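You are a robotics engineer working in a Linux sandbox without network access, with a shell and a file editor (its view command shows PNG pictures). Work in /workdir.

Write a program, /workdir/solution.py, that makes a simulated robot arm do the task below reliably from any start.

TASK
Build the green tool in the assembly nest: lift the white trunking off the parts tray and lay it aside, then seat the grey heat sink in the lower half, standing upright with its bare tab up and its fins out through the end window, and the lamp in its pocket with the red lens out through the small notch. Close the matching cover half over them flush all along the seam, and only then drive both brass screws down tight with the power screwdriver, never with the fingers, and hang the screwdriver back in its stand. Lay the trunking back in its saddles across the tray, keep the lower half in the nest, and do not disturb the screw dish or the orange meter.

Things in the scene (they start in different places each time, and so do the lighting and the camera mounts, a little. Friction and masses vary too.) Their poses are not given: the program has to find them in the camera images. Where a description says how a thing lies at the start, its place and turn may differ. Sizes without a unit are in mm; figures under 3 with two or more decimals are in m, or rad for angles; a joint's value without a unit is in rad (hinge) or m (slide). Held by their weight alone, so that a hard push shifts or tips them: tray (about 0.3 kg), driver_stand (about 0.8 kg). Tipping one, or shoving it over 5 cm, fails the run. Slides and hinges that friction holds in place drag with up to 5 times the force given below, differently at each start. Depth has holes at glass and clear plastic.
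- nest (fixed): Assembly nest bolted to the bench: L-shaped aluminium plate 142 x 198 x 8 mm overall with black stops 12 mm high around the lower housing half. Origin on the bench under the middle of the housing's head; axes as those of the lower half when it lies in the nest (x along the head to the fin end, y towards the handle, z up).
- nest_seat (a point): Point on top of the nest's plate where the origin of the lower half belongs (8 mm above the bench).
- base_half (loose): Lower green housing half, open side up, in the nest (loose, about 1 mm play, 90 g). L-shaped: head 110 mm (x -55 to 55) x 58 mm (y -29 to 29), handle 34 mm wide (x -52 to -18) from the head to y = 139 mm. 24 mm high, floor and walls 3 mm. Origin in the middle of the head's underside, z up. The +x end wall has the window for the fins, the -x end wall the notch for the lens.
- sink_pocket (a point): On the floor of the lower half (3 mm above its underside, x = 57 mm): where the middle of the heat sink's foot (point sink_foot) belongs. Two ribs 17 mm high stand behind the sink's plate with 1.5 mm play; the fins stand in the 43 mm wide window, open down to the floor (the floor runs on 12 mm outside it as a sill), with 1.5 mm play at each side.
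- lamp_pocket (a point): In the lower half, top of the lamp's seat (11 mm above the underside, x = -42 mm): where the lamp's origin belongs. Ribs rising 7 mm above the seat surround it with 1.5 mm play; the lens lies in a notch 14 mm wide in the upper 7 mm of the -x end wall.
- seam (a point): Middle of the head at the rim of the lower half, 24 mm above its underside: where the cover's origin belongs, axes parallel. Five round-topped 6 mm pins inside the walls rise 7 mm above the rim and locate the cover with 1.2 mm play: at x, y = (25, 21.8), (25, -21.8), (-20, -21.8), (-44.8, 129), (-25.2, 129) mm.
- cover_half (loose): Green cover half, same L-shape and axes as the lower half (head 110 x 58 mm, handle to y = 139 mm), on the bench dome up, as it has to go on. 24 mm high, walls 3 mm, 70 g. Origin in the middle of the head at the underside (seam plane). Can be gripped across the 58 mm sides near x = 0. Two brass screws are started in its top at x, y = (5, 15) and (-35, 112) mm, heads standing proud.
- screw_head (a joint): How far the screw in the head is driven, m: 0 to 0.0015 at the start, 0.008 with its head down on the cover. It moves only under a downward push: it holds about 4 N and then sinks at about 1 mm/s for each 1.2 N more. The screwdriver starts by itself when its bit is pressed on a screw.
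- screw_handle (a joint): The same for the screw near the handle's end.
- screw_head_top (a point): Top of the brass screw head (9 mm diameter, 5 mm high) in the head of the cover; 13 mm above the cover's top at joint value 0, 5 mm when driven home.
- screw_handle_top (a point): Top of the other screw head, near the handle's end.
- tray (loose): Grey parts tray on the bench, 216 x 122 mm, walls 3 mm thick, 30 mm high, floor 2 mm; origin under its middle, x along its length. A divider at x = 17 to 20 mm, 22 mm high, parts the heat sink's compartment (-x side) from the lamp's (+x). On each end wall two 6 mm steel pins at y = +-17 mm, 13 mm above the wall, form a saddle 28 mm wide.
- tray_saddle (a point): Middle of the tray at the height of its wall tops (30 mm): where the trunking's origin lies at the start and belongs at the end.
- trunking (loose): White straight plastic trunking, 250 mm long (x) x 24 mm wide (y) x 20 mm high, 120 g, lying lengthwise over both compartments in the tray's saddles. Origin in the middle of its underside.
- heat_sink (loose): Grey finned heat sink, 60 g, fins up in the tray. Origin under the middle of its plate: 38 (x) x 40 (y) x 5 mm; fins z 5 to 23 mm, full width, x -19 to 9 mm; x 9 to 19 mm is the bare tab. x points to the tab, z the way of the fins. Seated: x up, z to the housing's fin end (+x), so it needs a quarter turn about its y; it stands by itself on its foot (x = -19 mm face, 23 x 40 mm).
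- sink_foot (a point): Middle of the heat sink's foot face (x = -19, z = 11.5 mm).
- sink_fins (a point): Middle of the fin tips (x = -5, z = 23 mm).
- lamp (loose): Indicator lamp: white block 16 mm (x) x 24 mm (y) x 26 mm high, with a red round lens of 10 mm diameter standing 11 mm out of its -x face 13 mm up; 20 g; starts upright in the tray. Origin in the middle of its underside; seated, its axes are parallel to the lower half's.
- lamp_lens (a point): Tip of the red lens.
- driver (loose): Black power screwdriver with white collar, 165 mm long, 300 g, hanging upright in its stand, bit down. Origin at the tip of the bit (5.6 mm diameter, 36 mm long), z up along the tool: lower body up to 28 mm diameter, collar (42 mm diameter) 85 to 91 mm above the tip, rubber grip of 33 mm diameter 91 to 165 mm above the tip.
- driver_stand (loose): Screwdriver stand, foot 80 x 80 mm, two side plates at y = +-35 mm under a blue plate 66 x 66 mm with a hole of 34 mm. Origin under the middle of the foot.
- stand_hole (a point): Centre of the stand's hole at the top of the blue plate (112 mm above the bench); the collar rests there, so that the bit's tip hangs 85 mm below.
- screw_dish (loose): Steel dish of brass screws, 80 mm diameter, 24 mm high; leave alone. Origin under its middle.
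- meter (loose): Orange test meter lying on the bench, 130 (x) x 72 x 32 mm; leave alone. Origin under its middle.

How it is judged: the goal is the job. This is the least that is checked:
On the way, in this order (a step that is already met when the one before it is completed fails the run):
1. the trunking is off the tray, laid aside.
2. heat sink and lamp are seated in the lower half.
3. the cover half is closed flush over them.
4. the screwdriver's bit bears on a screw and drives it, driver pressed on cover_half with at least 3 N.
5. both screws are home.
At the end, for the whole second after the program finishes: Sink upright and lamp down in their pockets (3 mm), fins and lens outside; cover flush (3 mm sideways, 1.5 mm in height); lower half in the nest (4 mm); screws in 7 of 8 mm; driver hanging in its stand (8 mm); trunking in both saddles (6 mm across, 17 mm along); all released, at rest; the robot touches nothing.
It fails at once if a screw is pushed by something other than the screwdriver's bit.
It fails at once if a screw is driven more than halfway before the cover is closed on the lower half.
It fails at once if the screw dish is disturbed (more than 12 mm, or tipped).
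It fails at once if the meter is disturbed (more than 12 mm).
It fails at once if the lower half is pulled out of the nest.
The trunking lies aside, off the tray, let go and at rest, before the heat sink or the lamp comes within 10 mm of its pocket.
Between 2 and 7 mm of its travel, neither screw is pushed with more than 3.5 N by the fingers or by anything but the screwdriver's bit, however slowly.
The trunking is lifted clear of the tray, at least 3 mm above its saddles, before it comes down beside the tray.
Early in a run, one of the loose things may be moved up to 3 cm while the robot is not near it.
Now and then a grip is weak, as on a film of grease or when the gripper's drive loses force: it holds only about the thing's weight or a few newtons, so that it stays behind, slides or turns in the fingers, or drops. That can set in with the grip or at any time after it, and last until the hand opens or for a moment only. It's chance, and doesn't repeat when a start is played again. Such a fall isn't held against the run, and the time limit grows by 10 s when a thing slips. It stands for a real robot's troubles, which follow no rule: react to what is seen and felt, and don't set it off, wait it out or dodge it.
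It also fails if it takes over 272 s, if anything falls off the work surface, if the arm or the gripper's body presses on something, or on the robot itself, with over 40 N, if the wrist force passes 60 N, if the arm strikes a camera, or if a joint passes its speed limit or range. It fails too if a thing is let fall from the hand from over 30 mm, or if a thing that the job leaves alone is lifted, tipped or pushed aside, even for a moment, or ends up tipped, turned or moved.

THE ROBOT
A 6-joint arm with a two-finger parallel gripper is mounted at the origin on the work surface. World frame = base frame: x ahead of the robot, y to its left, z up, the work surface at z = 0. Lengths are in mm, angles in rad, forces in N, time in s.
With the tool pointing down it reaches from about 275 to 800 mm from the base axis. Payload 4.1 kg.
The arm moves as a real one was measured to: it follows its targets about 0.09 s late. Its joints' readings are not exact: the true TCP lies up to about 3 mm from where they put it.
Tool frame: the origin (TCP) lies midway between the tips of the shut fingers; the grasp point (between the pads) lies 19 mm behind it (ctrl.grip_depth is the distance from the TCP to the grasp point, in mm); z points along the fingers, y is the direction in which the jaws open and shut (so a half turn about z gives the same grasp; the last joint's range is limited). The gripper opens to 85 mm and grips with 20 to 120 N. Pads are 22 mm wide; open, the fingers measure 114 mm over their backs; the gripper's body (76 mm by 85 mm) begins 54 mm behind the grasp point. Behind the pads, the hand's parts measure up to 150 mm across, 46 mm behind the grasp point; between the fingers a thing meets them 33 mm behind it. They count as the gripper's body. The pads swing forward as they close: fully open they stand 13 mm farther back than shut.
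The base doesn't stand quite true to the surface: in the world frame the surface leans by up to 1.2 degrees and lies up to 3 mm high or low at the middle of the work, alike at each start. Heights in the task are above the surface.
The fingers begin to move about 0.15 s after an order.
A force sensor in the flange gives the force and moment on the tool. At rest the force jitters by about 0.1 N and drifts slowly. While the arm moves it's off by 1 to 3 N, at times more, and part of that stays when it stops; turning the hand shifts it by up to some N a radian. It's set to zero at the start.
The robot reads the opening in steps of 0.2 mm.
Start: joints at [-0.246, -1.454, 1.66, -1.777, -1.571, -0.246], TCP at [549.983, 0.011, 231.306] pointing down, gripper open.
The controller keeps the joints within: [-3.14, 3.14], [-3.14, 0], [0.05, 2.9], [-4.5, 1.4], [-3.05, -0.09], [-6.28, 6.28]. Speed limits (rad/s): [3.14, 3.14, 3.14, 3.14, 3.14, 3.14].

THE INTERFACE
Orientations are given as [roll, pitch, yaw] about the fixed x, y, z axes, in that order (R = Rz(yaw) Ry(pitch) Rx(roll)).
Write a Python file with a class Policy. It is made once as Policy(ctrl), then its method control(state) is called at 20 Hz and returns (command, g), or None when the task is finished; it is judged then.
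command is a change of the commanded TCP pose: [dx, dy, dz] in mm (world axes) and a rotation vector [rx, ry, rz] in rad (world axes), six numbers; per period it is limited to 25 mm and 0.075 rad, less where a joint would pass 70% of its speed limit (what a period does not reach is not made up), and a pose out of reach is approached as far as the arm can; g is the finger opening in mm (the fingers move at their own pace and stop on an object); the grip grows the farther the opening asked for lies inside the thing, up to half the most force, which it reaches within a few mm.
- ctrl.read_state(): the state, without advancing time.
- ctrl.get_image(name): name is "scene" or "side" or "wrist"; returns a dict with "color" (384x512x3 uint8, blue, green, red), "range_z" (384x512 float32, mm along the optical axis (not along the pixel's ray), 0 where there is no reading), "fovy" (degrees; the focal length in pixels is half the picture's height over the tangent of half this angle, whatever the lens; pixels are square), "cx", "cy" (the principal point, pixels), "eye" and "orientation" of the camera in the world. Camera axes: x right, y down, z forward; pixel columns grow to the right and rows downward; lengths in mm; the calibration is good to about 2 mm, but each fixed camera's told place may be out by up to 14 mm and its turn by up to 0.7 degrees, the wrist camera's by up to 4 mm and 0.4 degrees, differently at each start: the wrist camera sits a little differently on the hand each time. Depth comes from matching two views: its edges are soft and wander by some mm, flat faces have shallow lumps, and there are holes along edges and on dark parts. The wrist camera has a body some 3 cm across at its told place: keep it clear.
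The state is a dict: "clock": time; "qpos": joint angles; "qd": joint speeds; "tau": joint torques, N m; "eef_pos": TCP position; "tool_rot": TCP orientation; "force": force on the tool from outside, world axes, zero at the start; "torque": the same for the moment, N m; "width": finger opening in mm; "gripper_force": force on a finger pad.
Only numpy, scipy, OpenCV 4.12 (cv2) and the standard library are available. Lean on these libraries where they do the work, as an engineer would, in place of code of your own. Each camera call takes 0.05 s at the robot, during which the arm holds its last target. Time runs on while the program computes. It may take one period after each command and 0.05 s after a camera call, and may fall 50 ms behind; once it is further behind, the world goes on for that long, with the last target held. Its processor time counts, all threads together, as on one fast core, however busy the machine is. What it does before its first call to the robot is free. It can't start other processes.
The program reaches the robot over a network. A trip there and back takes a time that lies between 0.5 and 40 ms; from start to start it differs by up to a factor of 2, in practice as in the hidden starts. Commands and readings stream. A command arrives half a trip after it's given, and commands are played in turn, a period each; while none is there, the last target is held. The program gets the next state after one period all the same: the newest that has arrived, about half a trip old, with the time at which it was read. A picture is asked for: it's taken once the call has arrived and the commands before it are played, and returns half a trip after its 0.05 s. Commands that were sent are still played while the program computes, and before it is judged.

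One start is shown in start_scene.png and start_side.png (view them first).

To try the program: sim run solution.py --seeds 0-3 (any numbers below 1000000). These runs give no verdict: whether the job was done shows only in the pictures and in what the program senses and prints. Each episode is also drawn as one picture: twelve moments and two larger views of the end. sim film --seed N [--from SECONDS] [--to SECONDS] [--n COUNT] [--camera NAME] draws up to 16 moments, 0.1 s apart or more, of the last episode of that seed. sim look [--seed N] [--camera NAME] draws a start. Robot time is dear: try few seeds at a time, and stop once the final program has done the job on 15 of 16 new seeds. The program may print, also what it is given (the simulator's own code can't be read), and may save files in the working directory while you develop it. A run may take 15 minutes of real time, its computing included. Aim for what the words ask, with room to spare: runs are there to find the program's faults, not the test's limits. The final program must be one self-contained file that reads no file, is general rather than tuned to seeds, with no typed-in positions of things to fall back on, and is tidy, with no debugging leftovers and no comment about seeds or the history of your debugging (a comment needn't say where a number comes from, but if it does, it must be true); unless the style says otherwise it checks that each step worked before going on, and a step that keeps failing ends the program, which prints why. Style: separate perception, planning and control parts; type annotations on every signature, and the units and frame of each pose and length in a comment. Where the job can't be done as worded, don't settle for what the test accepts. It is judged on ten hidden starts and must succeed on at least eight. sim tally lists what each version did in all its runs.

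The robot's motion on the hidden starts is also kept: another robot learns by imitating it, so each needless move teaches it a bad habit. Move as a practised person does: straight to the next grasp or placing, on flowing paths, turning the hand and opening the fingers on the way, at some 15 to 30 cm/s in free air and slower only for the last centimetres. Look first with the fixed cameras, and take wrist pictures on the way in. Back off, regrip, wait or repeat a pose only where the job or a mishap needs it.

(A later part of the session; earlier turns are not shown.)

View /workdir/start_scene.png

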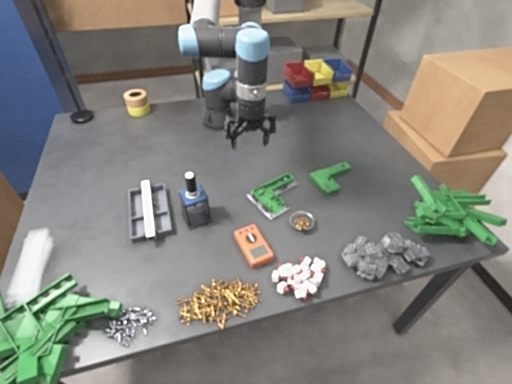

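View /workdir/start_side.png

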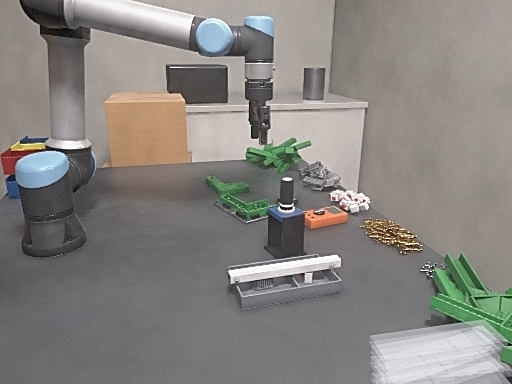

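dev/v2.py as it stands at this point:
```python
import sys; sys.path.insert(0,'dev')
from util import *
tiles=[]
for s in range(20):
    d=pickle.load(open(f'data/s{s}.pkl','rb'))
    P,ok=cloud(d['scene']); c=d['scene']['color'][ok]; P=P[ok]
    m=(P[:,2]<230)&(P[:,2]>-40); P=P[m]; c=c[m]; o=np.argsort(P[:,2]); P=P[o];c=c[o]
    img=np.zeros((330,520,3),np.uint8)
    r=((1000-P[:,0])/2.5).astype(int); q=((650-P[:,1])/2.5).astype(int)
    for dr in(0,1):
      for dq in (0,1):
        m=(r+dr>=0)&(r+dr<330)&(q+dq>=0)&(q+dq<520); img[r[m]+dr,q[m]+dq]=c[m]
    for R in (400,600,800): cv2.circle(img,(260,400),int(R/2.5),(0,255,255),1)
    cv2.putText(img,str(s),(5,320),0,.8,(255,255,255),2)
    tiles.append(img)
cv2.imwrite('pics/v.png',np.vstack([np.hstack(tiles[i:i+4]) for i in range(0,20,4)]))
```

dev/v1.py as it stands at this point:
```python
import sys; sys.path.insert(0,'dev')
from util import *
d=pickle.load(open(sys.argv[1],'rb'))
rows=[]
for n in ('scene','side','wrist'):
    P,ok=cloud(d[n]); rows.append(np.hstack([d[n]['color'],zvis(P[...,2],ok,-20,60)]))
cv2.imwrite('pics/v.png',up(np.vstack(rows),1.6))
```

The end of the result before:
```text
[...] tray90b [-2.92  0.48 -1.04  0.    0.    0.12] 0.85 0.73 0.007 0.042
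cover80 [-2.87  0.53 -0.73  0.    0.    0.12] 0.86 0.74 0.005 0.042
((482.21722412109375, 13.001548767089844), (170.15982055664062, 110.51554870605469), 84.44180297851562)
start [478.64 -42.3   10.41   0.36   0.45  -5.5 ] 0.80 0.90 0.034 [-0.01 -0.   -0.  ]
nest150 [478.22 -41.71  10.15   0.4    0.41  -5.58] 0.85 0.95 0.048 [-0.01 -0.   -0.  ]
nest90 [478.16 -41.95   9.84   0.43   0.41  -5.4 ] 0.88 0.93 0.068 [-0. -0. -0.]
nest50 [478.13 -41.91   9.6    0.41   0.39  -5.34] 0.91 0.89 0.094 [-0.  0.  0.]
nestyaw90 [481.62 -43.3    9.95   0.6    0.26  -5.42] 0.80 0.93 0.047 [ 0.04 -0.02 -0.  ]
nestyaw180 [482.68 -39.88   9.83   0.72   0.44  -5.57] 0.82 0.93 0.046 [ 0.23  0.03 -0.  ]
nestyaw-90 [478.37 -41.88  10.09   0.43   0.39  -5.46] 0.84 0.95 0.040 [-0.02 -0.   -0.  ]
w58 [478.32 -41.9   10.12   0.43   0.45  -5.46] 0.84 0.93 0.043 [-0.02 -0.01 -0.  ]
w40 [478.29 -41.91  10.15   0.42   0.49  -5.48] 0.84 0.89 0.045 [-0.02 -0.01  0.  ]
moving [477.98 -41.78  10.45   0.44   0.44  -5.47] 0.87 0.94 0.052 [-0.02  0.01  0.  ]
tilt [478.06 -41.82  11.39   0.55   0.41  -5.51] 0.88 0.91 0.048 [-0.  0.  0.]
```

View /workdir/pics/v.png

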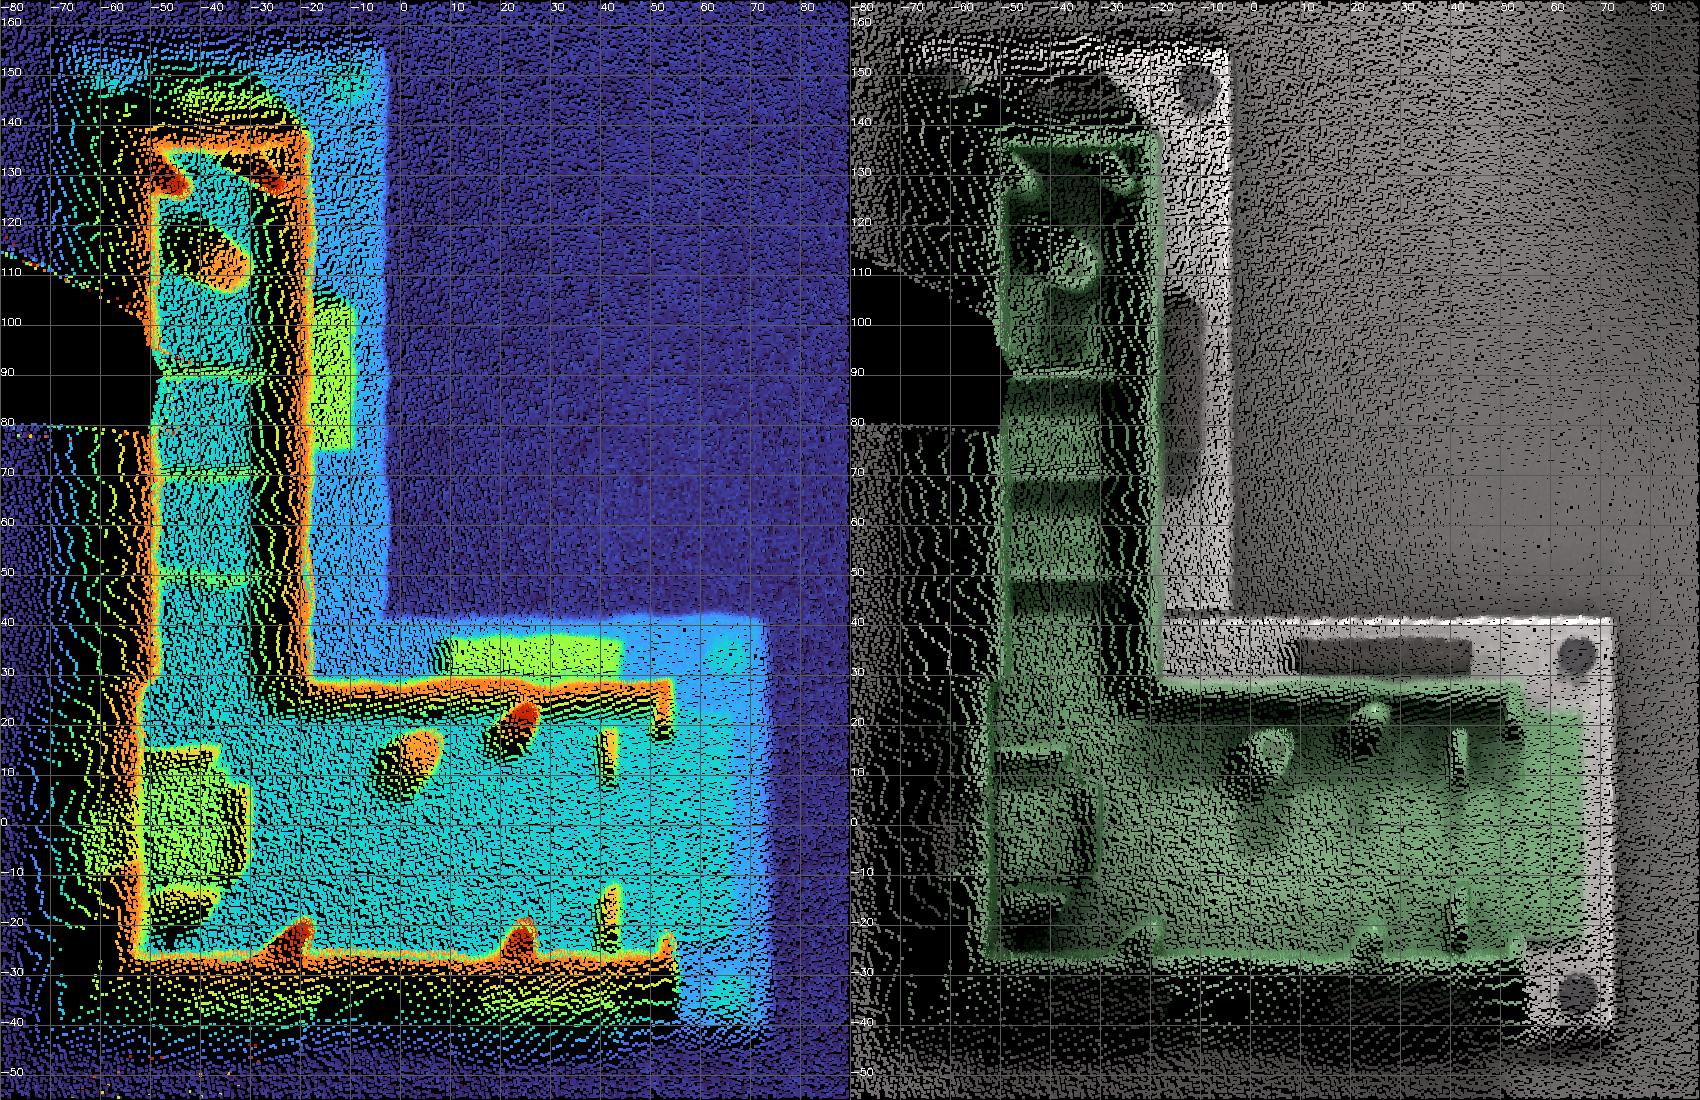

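```bash
cd /workdir; mkdir -p src; cat > src/a_head.py <<'E'
"""Builds the green tool in its assembly nest.

Parts of this file: geometry and part models, perception, planning, control.

Units: mm, rad, N, s. A pose is a 4x4 matrix. Unless a comment says otherwise, poses and
points are in the bench frame: the world frame, tilted and shifted so that the bench is z = 0.
"""
from __future__ import annotations

import itertools
from collections import deque
from collections.abc import Callable, Generator, Iterable, Sequence
from dataclasses import dataclass
from functools import cache
from typing import Any

import cv2
import numpy as np
from scipy.spatial import ConvexHull
from scipy.spatial.transform import Rotation, Slerp

cv2.setNumThreads(1)

Array = np.ndarray
Pose = np.ndarray
Steps = Generator[None, None, Any]  # a routine that yields once per control period


class Mishap(Exception):
    """A step did not work; the message says why."""


# ======================================================================================
# Geometry and part models
# ======================================================================================

def pose(x: float = 0, y: float = 0, z: float = 0,
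         roll: float = 0, pitch: float = 0, yaw: float = 0) -> Pose:
    """Pose from a position (mm) and fixed-axis angles (rad), in the caller's frame."""
    return rigid(Rotation.from_euler("xyz", [roll, pitch, yaw]), [x, y, z])


def rigid(turn: Rotation, shift: Sequence[float] | Array) -> Pose:
    """Pose from a rotation and a position (mm), in the caller's frame."""
    out = np.eye(4)
    out[:3, :3], out[:3, 3] = turn.as_matrix(), shift
    return out


def inv(a: Pose) -> Pose:
    return np.linalg.inv(a)


def apply(a: Pose, points: Array) -> Array:
    """Points (mm) given in frame a, expressed in a's parent frame."""
    return points @ a[:3, :3].T.astype(points.dtype) + a[:3, 3].astype(points.dtype)


def moved(a: Pose, shift: Sequence[float] | Array) -> Pose:
    """Pose a, shifted (mm) along its parent's axes."""
    out = a.copy()
    out[:3, 3] += shift
    return out


def raised(a: Pose, height: float) -> Pose:
    """Pose a, lifted by height (mm)."""
    return moved(a, [0, 0, height])


def turn_between(a: Pose, b: Pose) -> Array:
    """Rotation vector (rad, parent's axes) that takes a's axes to b's."""
    return Rotation.from_matrix(b[:3, :3] @ a[:3, :3].T).as_rotvec()


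def angle_between(a: Pose, b: Pose) -> float:
    """Angle (rad) between two orientations."""
    return float(np.linalg.norm(turn_between(a, b)))


def heading(a: Pose) -> float:
    """Direction (rad) of a's x axis about the vertical."""
    return float(np.arctan2(a[1, 0], a[0, 0]))


def blend(a: Pose, b: Pose, shares: Array) -> Array:
    """Poses on the straight way from a (share 0) to b (share 1)."""
    out = np.tile(np.eye(4), (len(shares), 1, 1))
    out[:, :3, :3] = Rotation.from_rotvec(np.outer(shares, turn_between(a, b))).as_matrix() @ a[:3, :3]
    out[:, :3, 3] = a[:3, 3] + np.outer(shares, b[:3, 3] - a[:3, 3])
    return out


# A solid is (x0, y0, z0, x1, y1, z1, axis), mm in its part's frame: a box if axis is BOX,
# else the cylinder along that axis which fills the box.
Solid = tuple[float, ...]
Shape = tuple[Solid, ...]
BOX = -1
CORNERS = np.array(list(itertools.product((0, 3), (1, 4), (2, 5))))


def box(x0: float, x1: float, y0: float, y1: float, z0: float, z1: float, axis: int = BOX) -> Solid:
    """Solid between these limits (mm, part frame)."""
    return min(x0, x1), min(y0, y1), z0, max(x0, x1), max(y0, y1), z1, axis


def post(x: float, y: float, diameter: float, z0: float, z1: float) -> Solid:
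    """Upright cylinder (mm, part frame)."""
    r = diameter / 2
    return box(x - r, x + r, y - r, y + r, z0, z1, axis=2)


def shifted(shape: Shape, z: float) -> Shape:
    """The shape, z (mm) higher in its frame."""
    return tuple((s[0], s[1], s[2] + z, s[3], s[4], s[5] + z, s[6]) for s in shape)


@cache
def skin(shape: Shape, spacing: float) -> Array:
    """Points (mm, part frame) on a shape's surface, at most spacing (mm) apart."""
    clouds = []
    for solid in shape:
        low, high = np.array(solid[:3]), np.array(solid[3:6])
        lines = [np.linspace(-1, 1, int(np.ceil(size / spacing)) + 1) for size in high - low]
        unit = np.concatenate([
            np.stack(np.meshgrid(*lines[:k], [-1, 1], *lines[k + 1:]), -1).reshape(-1, 3) for k in range(3)])
        if solid[6] != BOX:
            across = [k for k in range(3) if k != solid[6]]
            unit[:, across] /= np.maximum(np.linalg.norm(unit[:, across], axis=1, keepdims=True), 1)
        clouds.append((low + high) / 2 + unit * (high - low) / 2)
    return np.concatenate(clouds).astype(np.float32)


SIDES = (1, -1)
NEST_SEAT = 8.0                        # mm, lower half's underside above the bench
SEAM = pose(z=24)                      # cover in the lower half's frame
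SINK_SEAT = pose(45.5, 0, 22, pitch=-np.pi / 2, roll=np.pi)  # heat sink in the lower half's frame
LAMP_SEAT = pose(-42, 0, 11)           # lamp in the lower half's frame
SADDLE = pose(z=30)                    # trunking in the tray's frame
HANGER = pose(z=27)                    # screwdriver in the stand's frame
SCREWS = ((5.0, 15.0), (-35.0, 112.0))  # mm, x and y in the cover's frame
SCREW_PROUD, SCREW_HOME = 37.0, 29.0   # mm, top of a screw head in the cover's frame

SHAPES: dict[str, Shape] = {
    "lower half": (
        box(-55, 55, -29, 29, 0, 3), box(55, 67, -21.5, 21.5, 0, 3), box(-52, -18, 29, 139, 0, 3),
        box(-55, 55, -29, -26, 0, 24), box(-21, 55, 26, 29, 0, 24), box(-55, -49, 26, 29, 0, 24),
        box(-52, -49, 29, 139, 0, 24), box(-21, -18, 29, 139, 0, 24), box(-52, -18, 136, 139, 0, 24),
        box(-55, -52, -7, 7, 0, 17), box(-50, -34, -12, 12, 0, 11), box(-32.5, -29.5, -8, 8, 0, 18),
        *(box(52, 55, 21.5 * s, 29 * s, 0, 24) for s in SIDES),
        *(box(-55, -52, 7 * s, 29 * s, 0, 24) for s in SIDES),
        *(box(41, 44, 12 * s, 20 * s, 0, 20) for s in SIDES),
        *(box(-48, -36, 13.5 * s, 16.5 * s, 0, 18) for s in SIDES),
        *(post(x, y, 10, 0, 23) for x, y in SCREWS),
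        *(post(x, y, 6, 0, 30) for x, y in
          ((25, 21.8), (25, -21.8), (-20, -21.8), (-44.8, 129), (-25.2, 129)))),
    "nest": (box(-69, 73, -43, 43, 0, 8), box(-69, -3, 43, 155, 0, 8)),
    "cover": (box(-55, 55, -29, 29, 0, 24), box(-52, -18, 29, 139, 0, 24),
              *(post(x, y, 9, 31, 36.5) for x, y in SCREWS)),
    "tray": (
        box(-108, 108, -61, 61, 0, 2), box(17, 20, -61, 61, 0, 22),
        *(box(-108, 108, 58 * s, 61 * s, 0, 30) for s in SIDES),
        *(box(105 * s, 108 * s, -61, 61, 0, 30) for s in SIDES),
        *(post(106.5 * s, 17 * t, 6, 30, 43) for s in SIDES for t in SIDES)),
    "trunking": (box(-125, 125, -12, 12, 0, 20),),
    "heat sink": (box(-19, 19, -20, 20, 0, 5),
                  *(box(-19, 9, y - 1, y + 1, 5, 23) for y in np.linspace(-19, 19, 8))),
    "lamp": (box(-8, 8, -12, 12, 0, 26), box(-19, -8, -5, 5, 8, 18, axis=0)),
    "screwdriver": (post(0, 0, 5.6, 0, 36), post(0, 0, 28, 50, 85), post(0, 0, 42, 85, 91),
                    post(0, 0, 33, 91, 165)),
    "stand": (
        box(-40, 40, -40, 40, 0, 6),
        *(box(-33, 33, 33 * s, 37 * s, 0, 112) for s in SIDES),
        *(box(-33, 33, 15 * s, 33 * s, 106, 112) for s in SIDES),
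        *(box(15 * s, 33 * s, -15, 15, 106, 112) for s in SIDES)),
}


def pad_setback(opening: float) -> float:
    """How far (mm) the finger tips stand behind the TCP at this opening (mm)."""
    return 57.2 - float(np.sqrt(57.5 ** 2 - (opening / 2 - 5.7) ** 2))


def pads(opening: float) -> Shape:
    """The two finger pads (mm, tool frame) at this opening (mm)."""
    tip = -pad_setback(opening)
    return tuple(box(-11, 11, s * opening / 2, s * (opening / 2 + 7.5), tip - 37.5, tip) for s in SIDES)


def fingers(opening: float) -> Shape:
    """The pads with their backs (mm, tool frame) at this opening (mm)."""
    tip = -pad_setback(opening)
    return pads(opening) + tuple(
        box(-9, 9, s * opening / 2, s * (opening / 2 + 14.5), tip - 45, tip - 6) for s in SIDES)


def hand_body(opening: float) -> Shape:
    """Links, gripper body, wrist and camera (mm, tool frame) at this opening (mm)."""
    knuckle, link = opening / 2 + 20, 60 + opening / 5.5
    return (box(-19.5, 19.5, -knuckle, knuckle, -62, -47), box(-19.5, 19.5, -link, link, -115, -60),
            box(-38, 38, -43, 43, -175, -73), post(0, 0, 90, -280, -175), box(38, 87, -40, -4, -160, -124))

E
cat > src/b_perc.py <<'E'

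# ======================================================================================
# Perception
# ======================================================================================

WORK_RING = (270.0, 800.0)  # mm from the base axis: where the job's things can be
FLAT = (0, 1, 2, 5)         # free coordinates of a fit (x, y, z, turns about x, y, z)
FREE = (0, 1, 2, 3, 4, 5)
DITHER = np.random.default_rng(0).uniform(-0.5, 0.5, (2, 384, 512)).astype(np.float32)  # pixels


class View:
    """One colour and depth picture, and the pose of the camera that took it."""

    def __init__(self, image: dict[str, Any], eye: Pose) -> None:
        depth = image["range_z"]  # mm along the optical axis
        self.eye = eye
        self.colour = image["color"]
        self.focal = depth.shape[0] / 2 / float(np.tan(np.radians(image["fovy"]) / 2))  # pixels
        self.centre = np.array([image["cx"], image["cy"]])                              # pixels
        rows, columns = np.indices(depth.shape, dtype=np.float32)
        self.ray_x = (columns - float(image["cx"])) / self.focal
        self.ray_y = (rows - float(image["cy"])) / self.focal

        # Fill narrow holes from the nearest reading, and make the steps at tall edges sharp.
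        gap, nearest = cv2.distanceTransformWithLabels(
            (depth <= 0).astype(np.uint8), cv2.DIST_L2, 3, labelType=cv2.DIST_LABEL_PIXEL)
        filled = depth[depth > 0][nearest - 1]
        window = np.ones((7, 7), np.uint8)
        near, far = cv2.erode(filled, window), cv2.dilate(filled, window)
        snapped = np.where(2 * filled < near + far, np.minimum(filled, near + 6), np.maximum(filled, far - 6))
        self.depth = np.where(far - near > 30, snapped, filled)
        self.known = gap < 3.5
        step = cv2.morphologyEx(filled, cv2.MORPH_GRADIENT, np.ones((3, 3), np.uint8))
        self.solid = (depth > 0) & (step < 0.05 * filled)  # not smeared across an edge
        self.measured = filled

    def points(self, stride: int = 1) -> tuple[Array, Array]:
        """The trustworthy pixels as points (mm) and their colours."""
        every = np.s_[::stride, ::stride]
        keep = self.solid[every]
        z = self.measured[every][keep]
        local = np.stack([self.ray_x[every][keep] * z, self.ray_y[every][keep] * z, z], -1)
        return apply(self.eye, local), self.colour[every][keep]

    def pixels(self, points: Array) -> Array:
        """Column and row at which points (mm) appear."""
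        local = apply(inv(self.eye), points)
        return local[..., :2] / np.maximum(local[..., 2:], 20) * self.focal + self.centre


def told_eye(image: dict[str, Any]) -> Pose:
    """The camera's pose (world frame) as the robot tells it."""
    return pose(*image["eye"], *image["orientation"])


def is_green(colours: Array) -> Array:
    blue, green, red = np.moveaxis(colours.astype(np.int16), -1, 0)
    return green > 1.12 * np.maximum(blue, red) + 4


def bench_under(points: Array) -> Pose:
    """Pose of the bench's plane, in the frame of the points (mm) that show it."""
    radius = np.hypot(points[:, 0], points[:, 1])
    points = points[(np.abs(points[:, 2]) < 50) & (radius > WORK_RING[0]) & (radius < WORK_RING[1])]
    terms = np.c_[points[:, :2], np.ones(len(points))]
    plane = np.array([0, 0, np.percentile(points[:, 2], 35)])
    for band in (20, 10, 6, 4, 2.5, 2.5):  # mm
        on = np.abs(terms @ plane - points[:, 2]) < band
        plane = np.linalg.lstsq(terms[on], points[on, 2], rcond=None)[0]
    return pose(z=plane[2], roll=np.arctan(plane[1]), pitch=-np.arctan(plane[0]))


def render(view: View, shape: Shape, at: Pose, window: tuple[slice, slice]) -> Array:
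    """Depth (mm) that a window of the view would show of a shape; infinite beside it."""
    eye = (inv(at) @ view.eye).astype(np.float32)
    ray_x = view.ray_x[window] + DITHER[0][window] / view.focal
    ray_y = view.ray_y[window] + DITHER[1][window] / view.focal
    rays = [eye[k, 0] * ray_x + eye[k, 1] * ray_y + eye[k, 2] for k in range(3)]
    depth = np.full(ray_x.shape, np.inf, np.float32)
    solids = np.array(shape, np.float32)
    corners = (view.pixels(apply(at, solids[:, CORNERS])) - [window[1].start, window[0].start]) / window[0].step
    firsts = np.maximum(corners.min(1), 0).astype(int)
    lasts = np.maximum(corners.max(1) + 2, 0).astype(int)
    with np.errstate(all="ignore"):
        for solid, (u0, v0), (u1, v1) in zip(solids, firsts, lasts):
            patch = np.s_[v0:v1, u0:u1]
            axis = int(solid[6])
            enter, leave = np.float32(0), np.float32(np.inf)
            for k in range(3) if axis == BOX else (axis,):
                a, b = (solid[k] - eye[k, 3]) / rays[k][patch], (solid[k + 3] - eye[k, 3]) / rays[k][patch]
                enter, leave = np.maximum(enter, np.minimum(a, b)), np.minimum(leave, np.maximum(a, b))
            if axis != BOX:
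                i, j = (axis + 1) % 3, (axis + 2) % 3
                offset = eye[:3, 3] - (solid[:3] + solid[3:6]) / 2
                a = rays[i][patch] ** 2 + rays[j][patch] ** 2
                b = offset[i] * rays[i][patch] + offset[j] * rays[j][patch]
                root = np.sqrt(b * b - a * (offset[i] ** 2 + offset[j] ** 2 - (solid[i + 3] - solid[i]) ** 2 / 4))
                enter, leave = np.maximum(enter, (-b - root) / a), np.minimum(leave, (root - b) / a)
            np.minimum(depth[patch], np.where(enter < leave, enter, np.inf), out=depth[patch])
    return depth


@dataclass
class Fit:
    pose: Pose
    match: float  # share of the visible pixels, on and around the shape, whose depth agrees
    seen: float   # share of the shape's pixels that nothing hides

    @property
    def good(self) -> bool:
        return self.match > 0.6 and self.seen > 0.3


COARSE_TO_FINE = (6, 6, 4, 3, 2, 1.5, 1.5, 1.5)  # pixels of blur, one per iteration
FINE = (3, 2, 1.5, 1.5, 1.5)


def refine(view: View, shape: Shape, start: Pose, free: Sequence[int] = FLAT, axes: Pose | None = None,
           floor: float | None = None, blurs: Sequence[float] = COARSE_TO_FINE) -> Fit:
    """Move a shape until its rendered depth matches the view (robust Gauss-Newton).

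    free names the coordinates that may change, along the bench's axes or those of the pose axes.
    floor is the height (mm, above the start pose's origin) of a level surface under the shape.
    """
    relief = 14.0  # mm; deeper steps at the outline all count as this deep
    corners = view.pixels(apply(start, np.array(shape)[:, CORNERS].reshape(-1, 3)))
    u0, v0 = np.clip(corners.min(0) - 16, 0, view.depth.shape[::-1]).astype(int)
    u1, v1 = np.clip(corners.max(0) + 16, 0, view.depth.shape[::-1]).astype(int)
    if min(u1 - u0, v1 - v0) < 24:
        return Fit(start, 0.0, 0.0)
    stride = 1 if (u1 - u0) * (v1 - v0) < 30000 else 2
    window = np.s_[v0:v1:stride, u0:u1:stride]
    depth, ray_x, ray_y = view.depth[window], view.ray_x[window], view.ray_y[window]
    frame = np.eye(3) if axes is None else axes[:3, :3]
    to_axes = (frame.T @ view.eye[:3, :3]).astype(np.float32)
    sinking = -(view.eye[2, 0] * ray_x + view.eye[2, 1] * ray_y + view.eye[2, 2]).astype(np.float32)
    sample = np.zeros(depth.shape, bool)
    sample[1:-1:2, 1:-1:2] = True
    at, free = start.copy(), list(free)

    for blur in blurs:
        sigma = blur / stride
        drawn = render(view, shape, at, window)
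        inside = np.isfinite(drawn)
        drawn[~inside] = 1e4
        front = cv2.erode(drawn, np.ones((2 * int(2.5 * sigma + 1) + 1,) * 2, np.uint8))
        if floor is not None:
            drawn = np.minimum(drawn, float(view.eye[2, 3] - at[2, 3] - floor) / np.maximum(sinking, 1e-3))
        limit = front + relief
        hidden = cv2.dilate(((depth < front - 8) & (front < 1e4)).astype(np.uint8), np.ones((3, 3), np.uint8))
        usable = view.known[window] & (front < 1e4) & (hidden == 0)
        pick = usable & sample
        if pick.sum() < 20:
            return Fit(at, 0.0, 0.0)

        def clipped(image: Array) -> Array:
            return np.minimum(image, limit)

        def smooth(image: Array) -> Array:
            return cv2.GaussianBlur(np.where(usable, image, 0).astype(np.float32), (0, 0), sigma)[pick]

        error = smooth(clipped(depth) - clipped(drawn))
        slope_v, slope_u = (smooth(clipped(np.roll(drawn, -1, k)) - clipped(np.roll(drawn, 1, k))) / (2 * stride)
                            for k in (0, 1))
        z, x, y = np.where(drawn < limit, drawn, front)[pick], ray_x[pick], ray_y[pick]
        per_mm = view.focal / z
        normal = np.stack([-slope_u * per_mm, -slope_v * per_mm,
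                           smooth(drawn < limit) + (slope_u * x + slope_v * y) * per_mm], 1) @ to_axes.T
        lever = np.stack([x * z, y * z, z], 1) @ to_axes.T + frame.T @ (view.eye[:3, 3] - at[:3, 3])
        jacobian = np.c_[normal, np.cross(lever, normal)][:, free]
        variance = 0.1 + (slope_u ** 2 + slope_v ** 2) * (0.35 * blur) ** 2 + 0.5 * (blur - 1.5) ** 2  # mm^2
        weighted = jacobian.T / (variance + error ** 2 / 4)
        damping = np.diag(np.array([1, 1, 1, 1e3, 1e3, 1e3])[free])
        step = np.zeros(6)
        step[free] = np.linalg.solve(weighted @ jacobian + damping, weighted @ error)
        at = rigid(Rotation.from_rotvec(frame @ step[3:]) * Rotation.from_matrix(at[:3, :3]),
                   at[:3, 3] + frame @ step[:3])

    agrees = np.abs(error) < 1.5 + 1.2 * np.hypot(slope_u, slope_v)
    return Fit(at, float(agrees[inside[pick]].mean()) if inside[pick].any() else 0.0,
               float((usable & inside).sum() / max(inside.sum(), 1)))


def height_map(points: Array, corner: Array, size: Sequence[int], cell: float) -> Array:
    """Highest point (mm) in each cell (mm) of a grid that begins at corner (mm); -inf if none."""
    index = np.floor((points[:, :2] - corner) / cell).astype(np.intp)
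    within = (index[:, 0] >= 0) & (index[:, 0] < size[0]) & (index[:, 1] >= 0) & (index[:, 1] < size[1])
    top = np.full(size[0] * size[1], -np.inf, np.float32)
    np.maximum.at(top, index[within, 0] * size[1] + index[within, 1], points[within, 2].astype(np.float32))
    return top.reshape(size)


def stencil(shape: Shape, rest: Pose, cell: float) -> tuple[Array, Array]:
    """Sample places (mm) on and around a resting shape, with the height (mm) seen there from above."""
    points = apply(rest, skin(shape, cell * 0.7))
    corner = points[:, :2].min(0) - 4 * cell
    top = height_map(points, corner, (np.ptp(points[:, :2], axis=0) / cell + 9).astype(int), cell)
    away = cv2.distanceTransform(np.isinf(top).astype(np.uint8), cv2.DIST_L2, 3)
    cells = np.argwhere((away == 0) | ((away > 1.5) & (away < 3.5)))
    heights = np.maximum(top[tuple(cells.T)], 0)
    _, level, counts = np.unique(np.round(heights / 4), return_inverse=True, return_counts=True)
    weights = counts[level] ** -0.5  # thin walls and small features get more than their share
    chosen = np.random.default_rng(0).choice(len(cells), min(150, len(cells)), False, weights / weights.sum())
    return (cells[chosen] + 0.5) * cell + corner, heights[chosen]


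def search(points: Array, shape: Shape, rest: Pose, near: Array, radius: float, yaws: Array,
           cell: float, tolerance: float = 4.0) -> tuple[Pose, float]:
    """Best place and turn on the bench for a shape lying as in rest, and its score (at most 1).

    Looks within radius (mm) of near (mm) in a height map of the points (mm), whose cell
    and height tolerance are in mm.
    """
    places, heights = stencil(shape, rest, cell)
    tall = np.flatnonzero(heights >= np.percentile(heights, 75))
    anchor = tall[np.argmin(np.linalg.norm(places[tall], axis=1))]
    lead = float(np.linalg.norm(places[anchor]))
    half = int((radius + 2 * lead + np.linalg.norm(places, axis=1).max()) / cell) + 3
    corner = near[:2] - (half + 0.5) * cell
    top = height_map(points, corner, (2 * half + 1,) * 2, cell)
    window = np.ones((2, 2), np.uint8)
    high = cv2.dilate(top, window) + tolerance
    low = cv2.erode(np.where(np.isinf(top), np.inf, top), window) - tolerance

    cells = np.argwhere((low < heights[anchor]) & (heights[anchor] < high))
    cells = cells[np.linalg.norm(cells - half, axis=1) * cell < radius + lead]
    if len(cells) == 0:
        return pose(near[0], near[1]) @ rest, 0.0
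    cells = cells[::1 + len(cells) * len(yaws) // 20000]
    starts = cells @ [top.shape[1], 1]
    scores, origins = [], []
    for yaw in yaws:
        turn = np.array([[np.cos(yaw), np.sin(yaw)], [-np.sin(yaw), np.cos(yaw)]])
        index = starts[:, None] + np.round((places - places[anchor]) @ turn / cell).astype(int) @ [top.shape[1], 1]
        above, below = high.take(index), low.take(index)
        origins.append(corner + cells * cell - places[anchor] @ turn)
        votes = 2 * ((below < heights) & (heights < above)).sum(1) - np.isfinite(above).sum(1)
        scores.append(np.where(np.linalg.norm(origins[-1] - near[:2], axis=1) < radius, votes, 0))
    scores, origins = np.array(scores) / len(heights), np.array(origins)

    best = np.unravel_index(np.argmax(scores), scores.shape)
    turns = np.broadcast_to(np.angle(np.exp(1j * (yaws - yaws[best[0]])))[:, None], scores.shape)
    peak = ((scores >= scores[best] - 0.04) & (np.abs(turns) < 0.4)
            & (np.linalg.norm(origins - origins[best], axis=2) < 4 * cell))
    return pose(*origins[peak].mean(0), yaw=yaws[best[0]] + turns[peak].mean()) @ rest, float(scores[best])


def mount_correction(image: dict[str, Any], tool: Pose, opening: float) -> Pose:
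    """The wrist camera's true pose in its told frame, from the look of the open pads.

    tool is the TCP's pose in the world frame, opening is in mm.
    """
    told = inv(tool) @ told_eye(image)  # tool frame
    view = View(image, told)
    fit = refine(view, pads(opening), np.eye(4), (0, 1, 5), blurs=(9, 9, 6) + COARSE_TO_FINE)
    if not fit.good:
        raise Mishap("the wrist camera does not see the finger pads")

    # Follow the middle of each pad's narrow face outwards to where it ends.
    along = np.arange(-12, 12, 0.1)  # mm from where the tip should be
    ends = []
    for side, across in itertools.product(SIDES, np.linspace(2, 5, 7)):
        line = np.stack(np.broadcast_arrays(11.0, side * (opening / 2 + across), along - pad_setback(opening)), 1)
        line = apply(fit.pose, line)
        column, row = np.round(view.pixels(line)).astype(int).T
        on_pad = view.depth[row, column] < apply(inv(told), line)[:, 2] + 30
        ends.append(along[0] + 0.1 * on_pad.sum())
    return inv(told) @ inv(fit.pose @ pose(z=float(np.mean(ends)))) @ told


def fixed_cloud(image: dict[str, Any]) -> tuple[Array, Array]:
    """Points (mm) over the bench that a fixed camera sees, and their colours."""
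    points, colours = View(image, told_eye(image)).points()
    near = (points[:, 2] > -50) & (points[:, 2] < 210) & (points[:, 0] > 0) & (np.abs(points[:, 1]) < 800)
    points, colours = points[near], colours[near]
    return apply(inv(bench_under(points[::12])), points), colours


def tall_spot(points: Array, eye: Array) -> Array:
    """Place (mm) of the screwdriver's grip, the tallest thing at work, seen from eye (mm)."""
    radius = np.hypot(points[:, 0], points[:, 1])
    tall = points[(points[:, 2] > 135) & (points[:, 2] < 180) & (radius > 330) & (radius < WORK_RING[1]), :2]
    if len(tall) < 10:
        raise Mishap("no screwdriver is seen in its stand")
    front = np.median(tall, axis=0)
    return front + 13 * (front - eye[:2]) / np.linalg.norm(front - eye[:2])


def only(points: Array, keep: Array) -> Array:
    """The points (mm), with all but those to keep laid flat on the bench."""
    return np.c_[points[:, :2], np.where(keep, points[:, 2], 0)].astype(np.float32)


def within(points: Array, shape: Shape, at: Pose, margin: float) -> Array:
    """Which points (mm) lie within margin (mm) of the boxes around a shape's solids."""
    solids = np.array(shape, np.float32)
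    local = apply(inv(at), points)
    close = np.flatnonzero(np.all((local > solids[:, :3].min(0) - margin) & (local < solids[:, 3:6].max(0) + margin), 1))
    x, y, z = local[close].T
    out = np.zeros(len(points), bool)
    for x0, y0, z0, x1, y1, z1 in solids[:, :6] + np.repeat([-margin, margin], 3):
        out[close[(x > x0) & (x < x1) & (y > y0) & (y < y1) & (z > z0) & (z < z1)]] = True
    return out


def all_round(step: float) -> Array:
    """Turns (rad) about the vertical, step (rad) apart."""
    return np.linspace(-np.pi, np.pi, round(2 * np.pi / step), endpoint=False)


def survey(images: Sequence[dict[str, Any]]) -> tuple[dict[str, Pose], Array]:
    """Rough poses of the job's large things from the fixed cameras, and points (mm) on all else."""
    clouds = [fixed_cloud(image) for image in images]
    spots = [tall_spot(points, image["eye"]) for (points, _), image in zip(clouds, images)]
    spot = np.mean(spots, axis=0)
    points = np.concatenate([p + np.append(spot - s, 0).astype(np.float32) for (p, _), s in zip(clouds, spots)])
    green = np.concatenate([is_green(colours) for _, colours in clouds])
    radius = np.hypot(points[:, 0], points[:, 1])
    at_work = (radius > WORK_RING[0]) & (radius < WORK_RING[1]) & (np.linalg.norm(points[:, :2] - spot, axis=1) > 55)
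    middle, reach = np.array([np.mean(WORK_RING), 0.0]), 560.0  # mm
    found = {"stand": pose(*spot), "screwdriver": pose(*spot) @ HANGER}

    found["trunking"], score = search(only(points, at_work), SHAPES["trunking"], SADDLE, middle, reach,
                                      all_round(0.05)[:63], 6, 8)
    if score < 0.4:
        raise Mishap("no trunking is seen on the tray")
    found["tray"] = found["trunking"] @ inv(SADDLE)

    # Both halves have the same green outline; the cover is the one with a level top.
    slab = SHAPES["cover"][:2]
    halves, level = [], []
    left = green & at_work & (points[:, 2] < 45)
    for _ in range(2):
        flat = np.c_[points[:, :2], np.where(left, 24, 0)].astype(np.float32)
        half, score = search(flat, slab, np.eye(4), middle, reach, all_round(0.08), 6)
        if score < 0.35:
            raise Mishap("the two green housing halves are not both seen")
        core = (box(-43, 43, -17, 17, -20, 60), box(-42, -28, 17, 127, -20, 60))
        level.append(np.mean(np.abs(points[left & within(points, core, half, 0), 2] - 24) < 4))
        left &= ~within(points, slab, half, 22)
        halves.append(half)
    found["nest"], found["cover"] = (halves[k] for k in np.argsort(level))
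    found["lower half"] = raised(found["nest"], NEST_SEAT)

    other = (points[:, 2] > 12) & (radius < 1000) & (np.linalg.norm(points[:, :2] - spot, axis=1) > 75)
    for name in ("tray", "trunking", "lower half", "nest", "cover"):
        other &= ~within(points, SHAPES[name], found[name], 26)
    return found, points[other]

E
cat > dev/t2.py <<'E'
import sys,time,pickle; sys.path.insert(0,'dev')
exec(open('src/a_head.py').read()+open('src/b_perc.py').read())
np.set_printoptions(precision=2,suppress=True,linewidth=200)
def show(T): return np.r_[T[:3,3],np.degrees(Rotation.from_matrix(T[:3,:3]).as_euler('xyz'))]
tiles=[]
for s in range(20):
    d=pickle.load(open(f'data/s{s}.pkl','rb')); st=d['st']; tool=pose(*st['eef_pos'],*st['tool_rot'])
    t0=time.time(); C=mount_correction(d['wrist'],tool,st['width']); told=inv(tool)@told_eye(d['wrist'])
    v=View(d['wrist'],told_eye(d['wrist'])@C); B=bench_under(v.points(3)[0]); v.eye=inv(B)@v.eye; t1=time.time()
    try: f,other=survey([d['scene'],d['side']])
    except Mishap as e: print(s,e); continue
    t2=time.time()
    P,c=v.points(2); L=f['lower half']
    T,sc=search(only(P,is_green(c)),SHAPES['lower half'],pose(z=8),L[:3,3],45,heading(L)+np.arange(-.2,.21,.04),3); t3=time.time()
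    F=refine(v,SHAPES['lower half'],T,floor=0)
    print(s,'cal',show(told@C@inv(told))[[0,1,2,5]],'bench',show(B)[3:5],'%.2f'%apply(B,np.array([550.,0,0]))[2],'fix',show(inv(F.pose)@L)[[0,1,5]],'srch',show(inv(F.pose)@T)[[0,1,5]],'%.2f | %.2f %.2f'%(sc,F.match,F.seen),'t %.2f %.2f %.3f %.3f'%(t1-t0,t2-t1,t3-t2,time.time()-t3), 'stand',(inv(F.pose)@f['stand'])[:2,3].round())
    img=np.zeros((330,520,3),np.uint8)
    def put(P,c):
        r=((1000-P[:,0])/2.5).astype(int); q=((650-P[:,1])/2.5).astype(int); m=(r>=0)&(r<330)&(q>=0)&(q<520); img[r[m],q[m]]=c[m] if len(c)==len(P) else c
    for n in('side','scene'): P,c=fixed_cloud(d[n]); put(P,c//2)
    put(other,(0,0,255))
    for n,c in(('tray',(255,255,0)),('trunking',(255,255,255)),('cover',(0,255,0)),('lower half',(0,255,255)),('stand',(255,0,0))):
        Q=skin(SHAPES[n],6); put(apply(f[n],Q[Q[:,2]>15]),c)
    cv2.putText(img,str(s),(5,320),0,.8,(255,255,255),2); tiles.append(img)
while len(tiles)%4: tiles.append(img*0)
cv2.imwrite('pics/v.png',np.vstack([np.hstack(tiles[i:i+4]) for i in range(0,len(tiles),4)]))
E
OMP_NUM_THREADS=1 python3 dev/t2.py
```

View /workdir/pics/v.png

```text
0 cal [ 2.09 -1.54  3.79  0.3 ] bench [1.05 0.39] -1.32 fix [-7.9  -2.6  -0.58] srch [-2.23 -0.97 -0.01] 0.77 | 0.91 1.00 t 0.08 0.29 0.018 0.026 stand [128. 356.]
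1 cal [1.54 2.46 3.63 0.22] bench [0.86 0.44] -1.76 fix [ -7.7  -14.58  -2.06] srch [-0.08 -0.05  0.23] 0.87 | 0.91 1.00 t 0.07 0.30 0.011 0.025 stand [-115. -281.]
2 cal [ 2.85 -0.54  1.83 -0.16] bench [0.51 0.3 ] 0.55 fix [-0.99 11.72  0.66] srch [-1.42 -1.73  4.1 ] 0.61 | 0.90 0.95 t 0.05 0.29 0.016 0.027 stand [107. 261.]
3 cal [-0.38 -0.45  5.46  0.08] bench [0.86 0.42] -2.00 fix [ 0.12 -2.84 -0.66] srch [-1.92 -0.38  0.1 ] 0.81 | 0.91 1.00 t 0.05 0.29 0.015 0.032 stand [  85. -123.]
4 cal [-0.74 -0.43 -1.33  0.22] bench [0.81 0.44] -1.70 fix [ -9.01 -14.53   0.14] srch [-2.92 -0.82  0.14] 0.71 | 0.91 0.98 t 0.06 0.27 0.015 0.024 stand [ 182. -191.]
5 cal [-2.93 -0.99  0.71 -0.15] bench [0.7  0.31] 0.82 fix [ -2.4  -14.57   2.48] srch [-1.44 -0.72 -0.96] 0.76 | 0.87 1.00 t 0.05 0.27 0.013 0.024 stand [123. 126.]
6 cal [ 0.13 -1.62  5.07  0.04] bench [0.83 0.44] -1.28 fix [ 5.74 -0.95  2.84] srch [ 0.39 -0.32  0.55] 0.91 | 0.92 1.00 t 0.05 0.30 0.014 0.031 stand [ 94. 168.]
7 cal [-0.27  1.1   4.16  0.4 ] bench [0.67 0.56] -0.39 fix [-13.15   0.58   1.81] srch [-1.26 -2.45 -0.48] 0.70 | 0.91 0.96 t 0.05 0.30 0.012 0.026 stand [ 66. 132.]
8 cal [ 1.07  1.24  3.48 -0.17] bench [0.54 0.39] -1.36 fix [ 4.18 -5.89 -1.28] srch [-2.27 -0.7  -1.28] 0.76 | 0.90 1.00 t 0.05 0.27 0.013 0.022 stand [ 90. 112.]
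9 cal [-0.24 -1.61  4.37  0.07] bench [0.63 0.07] 0.11 fix [-5.11  7.69  1.99] srch [-2.3  -1.76 -0.31] 0.79 | 0.90 1.00 t 0.05 0.29 0.013 0.026 stand [ -65. -114.]
10 cal [2.21 2.31 0.2  0.27] bench [0.93 0.33] -0.42 fix [-0.82 10.77  2.14] srch [-1.08 -1.55 -0.15] 0.69 | 0.90 0.97 t 0.03 0.27 0.014 0.028 stand [173. 277.]
11 cal [ 3.31 -1.23  1.77  0.19] bench [0.41 0.39] -2.37 fix [-3.05 -6.26  2.86] srch [-1.09 -0.28 -0.2 ] 0.82 | 0.92 1.00 t 0.05 0.30 0.017 0.028 stand [163.  79.]
12 cal [-1.31  0.06  5.21 -0.01] bench [0.95 0.38] -0.99 fix [-11.71  -2.61   0.49] srch [-1.4  -0.6   0.49] 0.73 | 0.91 1.00 t 0.05 0.24 0.012 0.022 stand [ 150. -174.]
13 cal [ 0.04 -2.11  4.59 -0.06] bench [0.54 0.1 ] -0.52 fix [ -6.47 -10.8    3.15] srch [-1.19 -1.08 -0.28] 0.80 | 0.91 1.00 t 0.05 0.28 0.015 0.029 stand [204. -66.]
14 cal [ 1.74 -1.19  2.76 -0.  ] bench [0.98 0.3 ] -0.27 fix [-9.89 -4.21  0.2 ] srch [-1.38 -1.06 -0.57] 0.73 | 0.90 1.00 t 0.05 0.29 0.011 0.024 stand [ 39. 289.]
15 cal [-0.81  3.33  5.71 -0.04] bench [0.88 0.67] -1.89 fix [-0.62  3.18  2.12] srch [-1.78 -0.3   0.97] 0.72 | 0.93 1.00 t 0.05 0.29 0.012 0.022 stand [239. -51.]
16 cal [ 1.91  0.64  5.01 -0.02] bench [0.62 0.44] -0.35 fix [ 5.46 -5.9   3.38] srch [-2.22 -0.13 -0.63] 0.47 | 0.89 0.93 t 0.07 0.30 0.013 0.021 stand [213. -35.]
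17 cal [-2.41  0.6   5.31 -0.18] bench [0.61 0.34] -0.74 fix [2.36 2.05 4.39] srch [-1.42 -2.72 -0.2 ] 0.58 | 0.90 0.99 t 0.05 0.29 0.013 0.027 stand [ 96. 114.]
18 cal [ 2.61 -0.96  4.89 -0.03] bench [0.8  0.32] -1.89 fix [-4.31 -1.57  4.65] srch [-1.29 -1.09  0.07] 0.79 | 0.91 1.00 t 0.05 0.30 0.014 0.030 stand [  5. 250.]
19 cal [ 1.32  1.7   2.68 -0.16] bench [0.76 0.08] -2.23 fix [-7.75 -3.85  1.56] srch [-3.57 -2.03 -0.73] 0.79 | 0.90 1.00 t 0.05 0.26 0.014 0.023 stand [  41. -112.]
```

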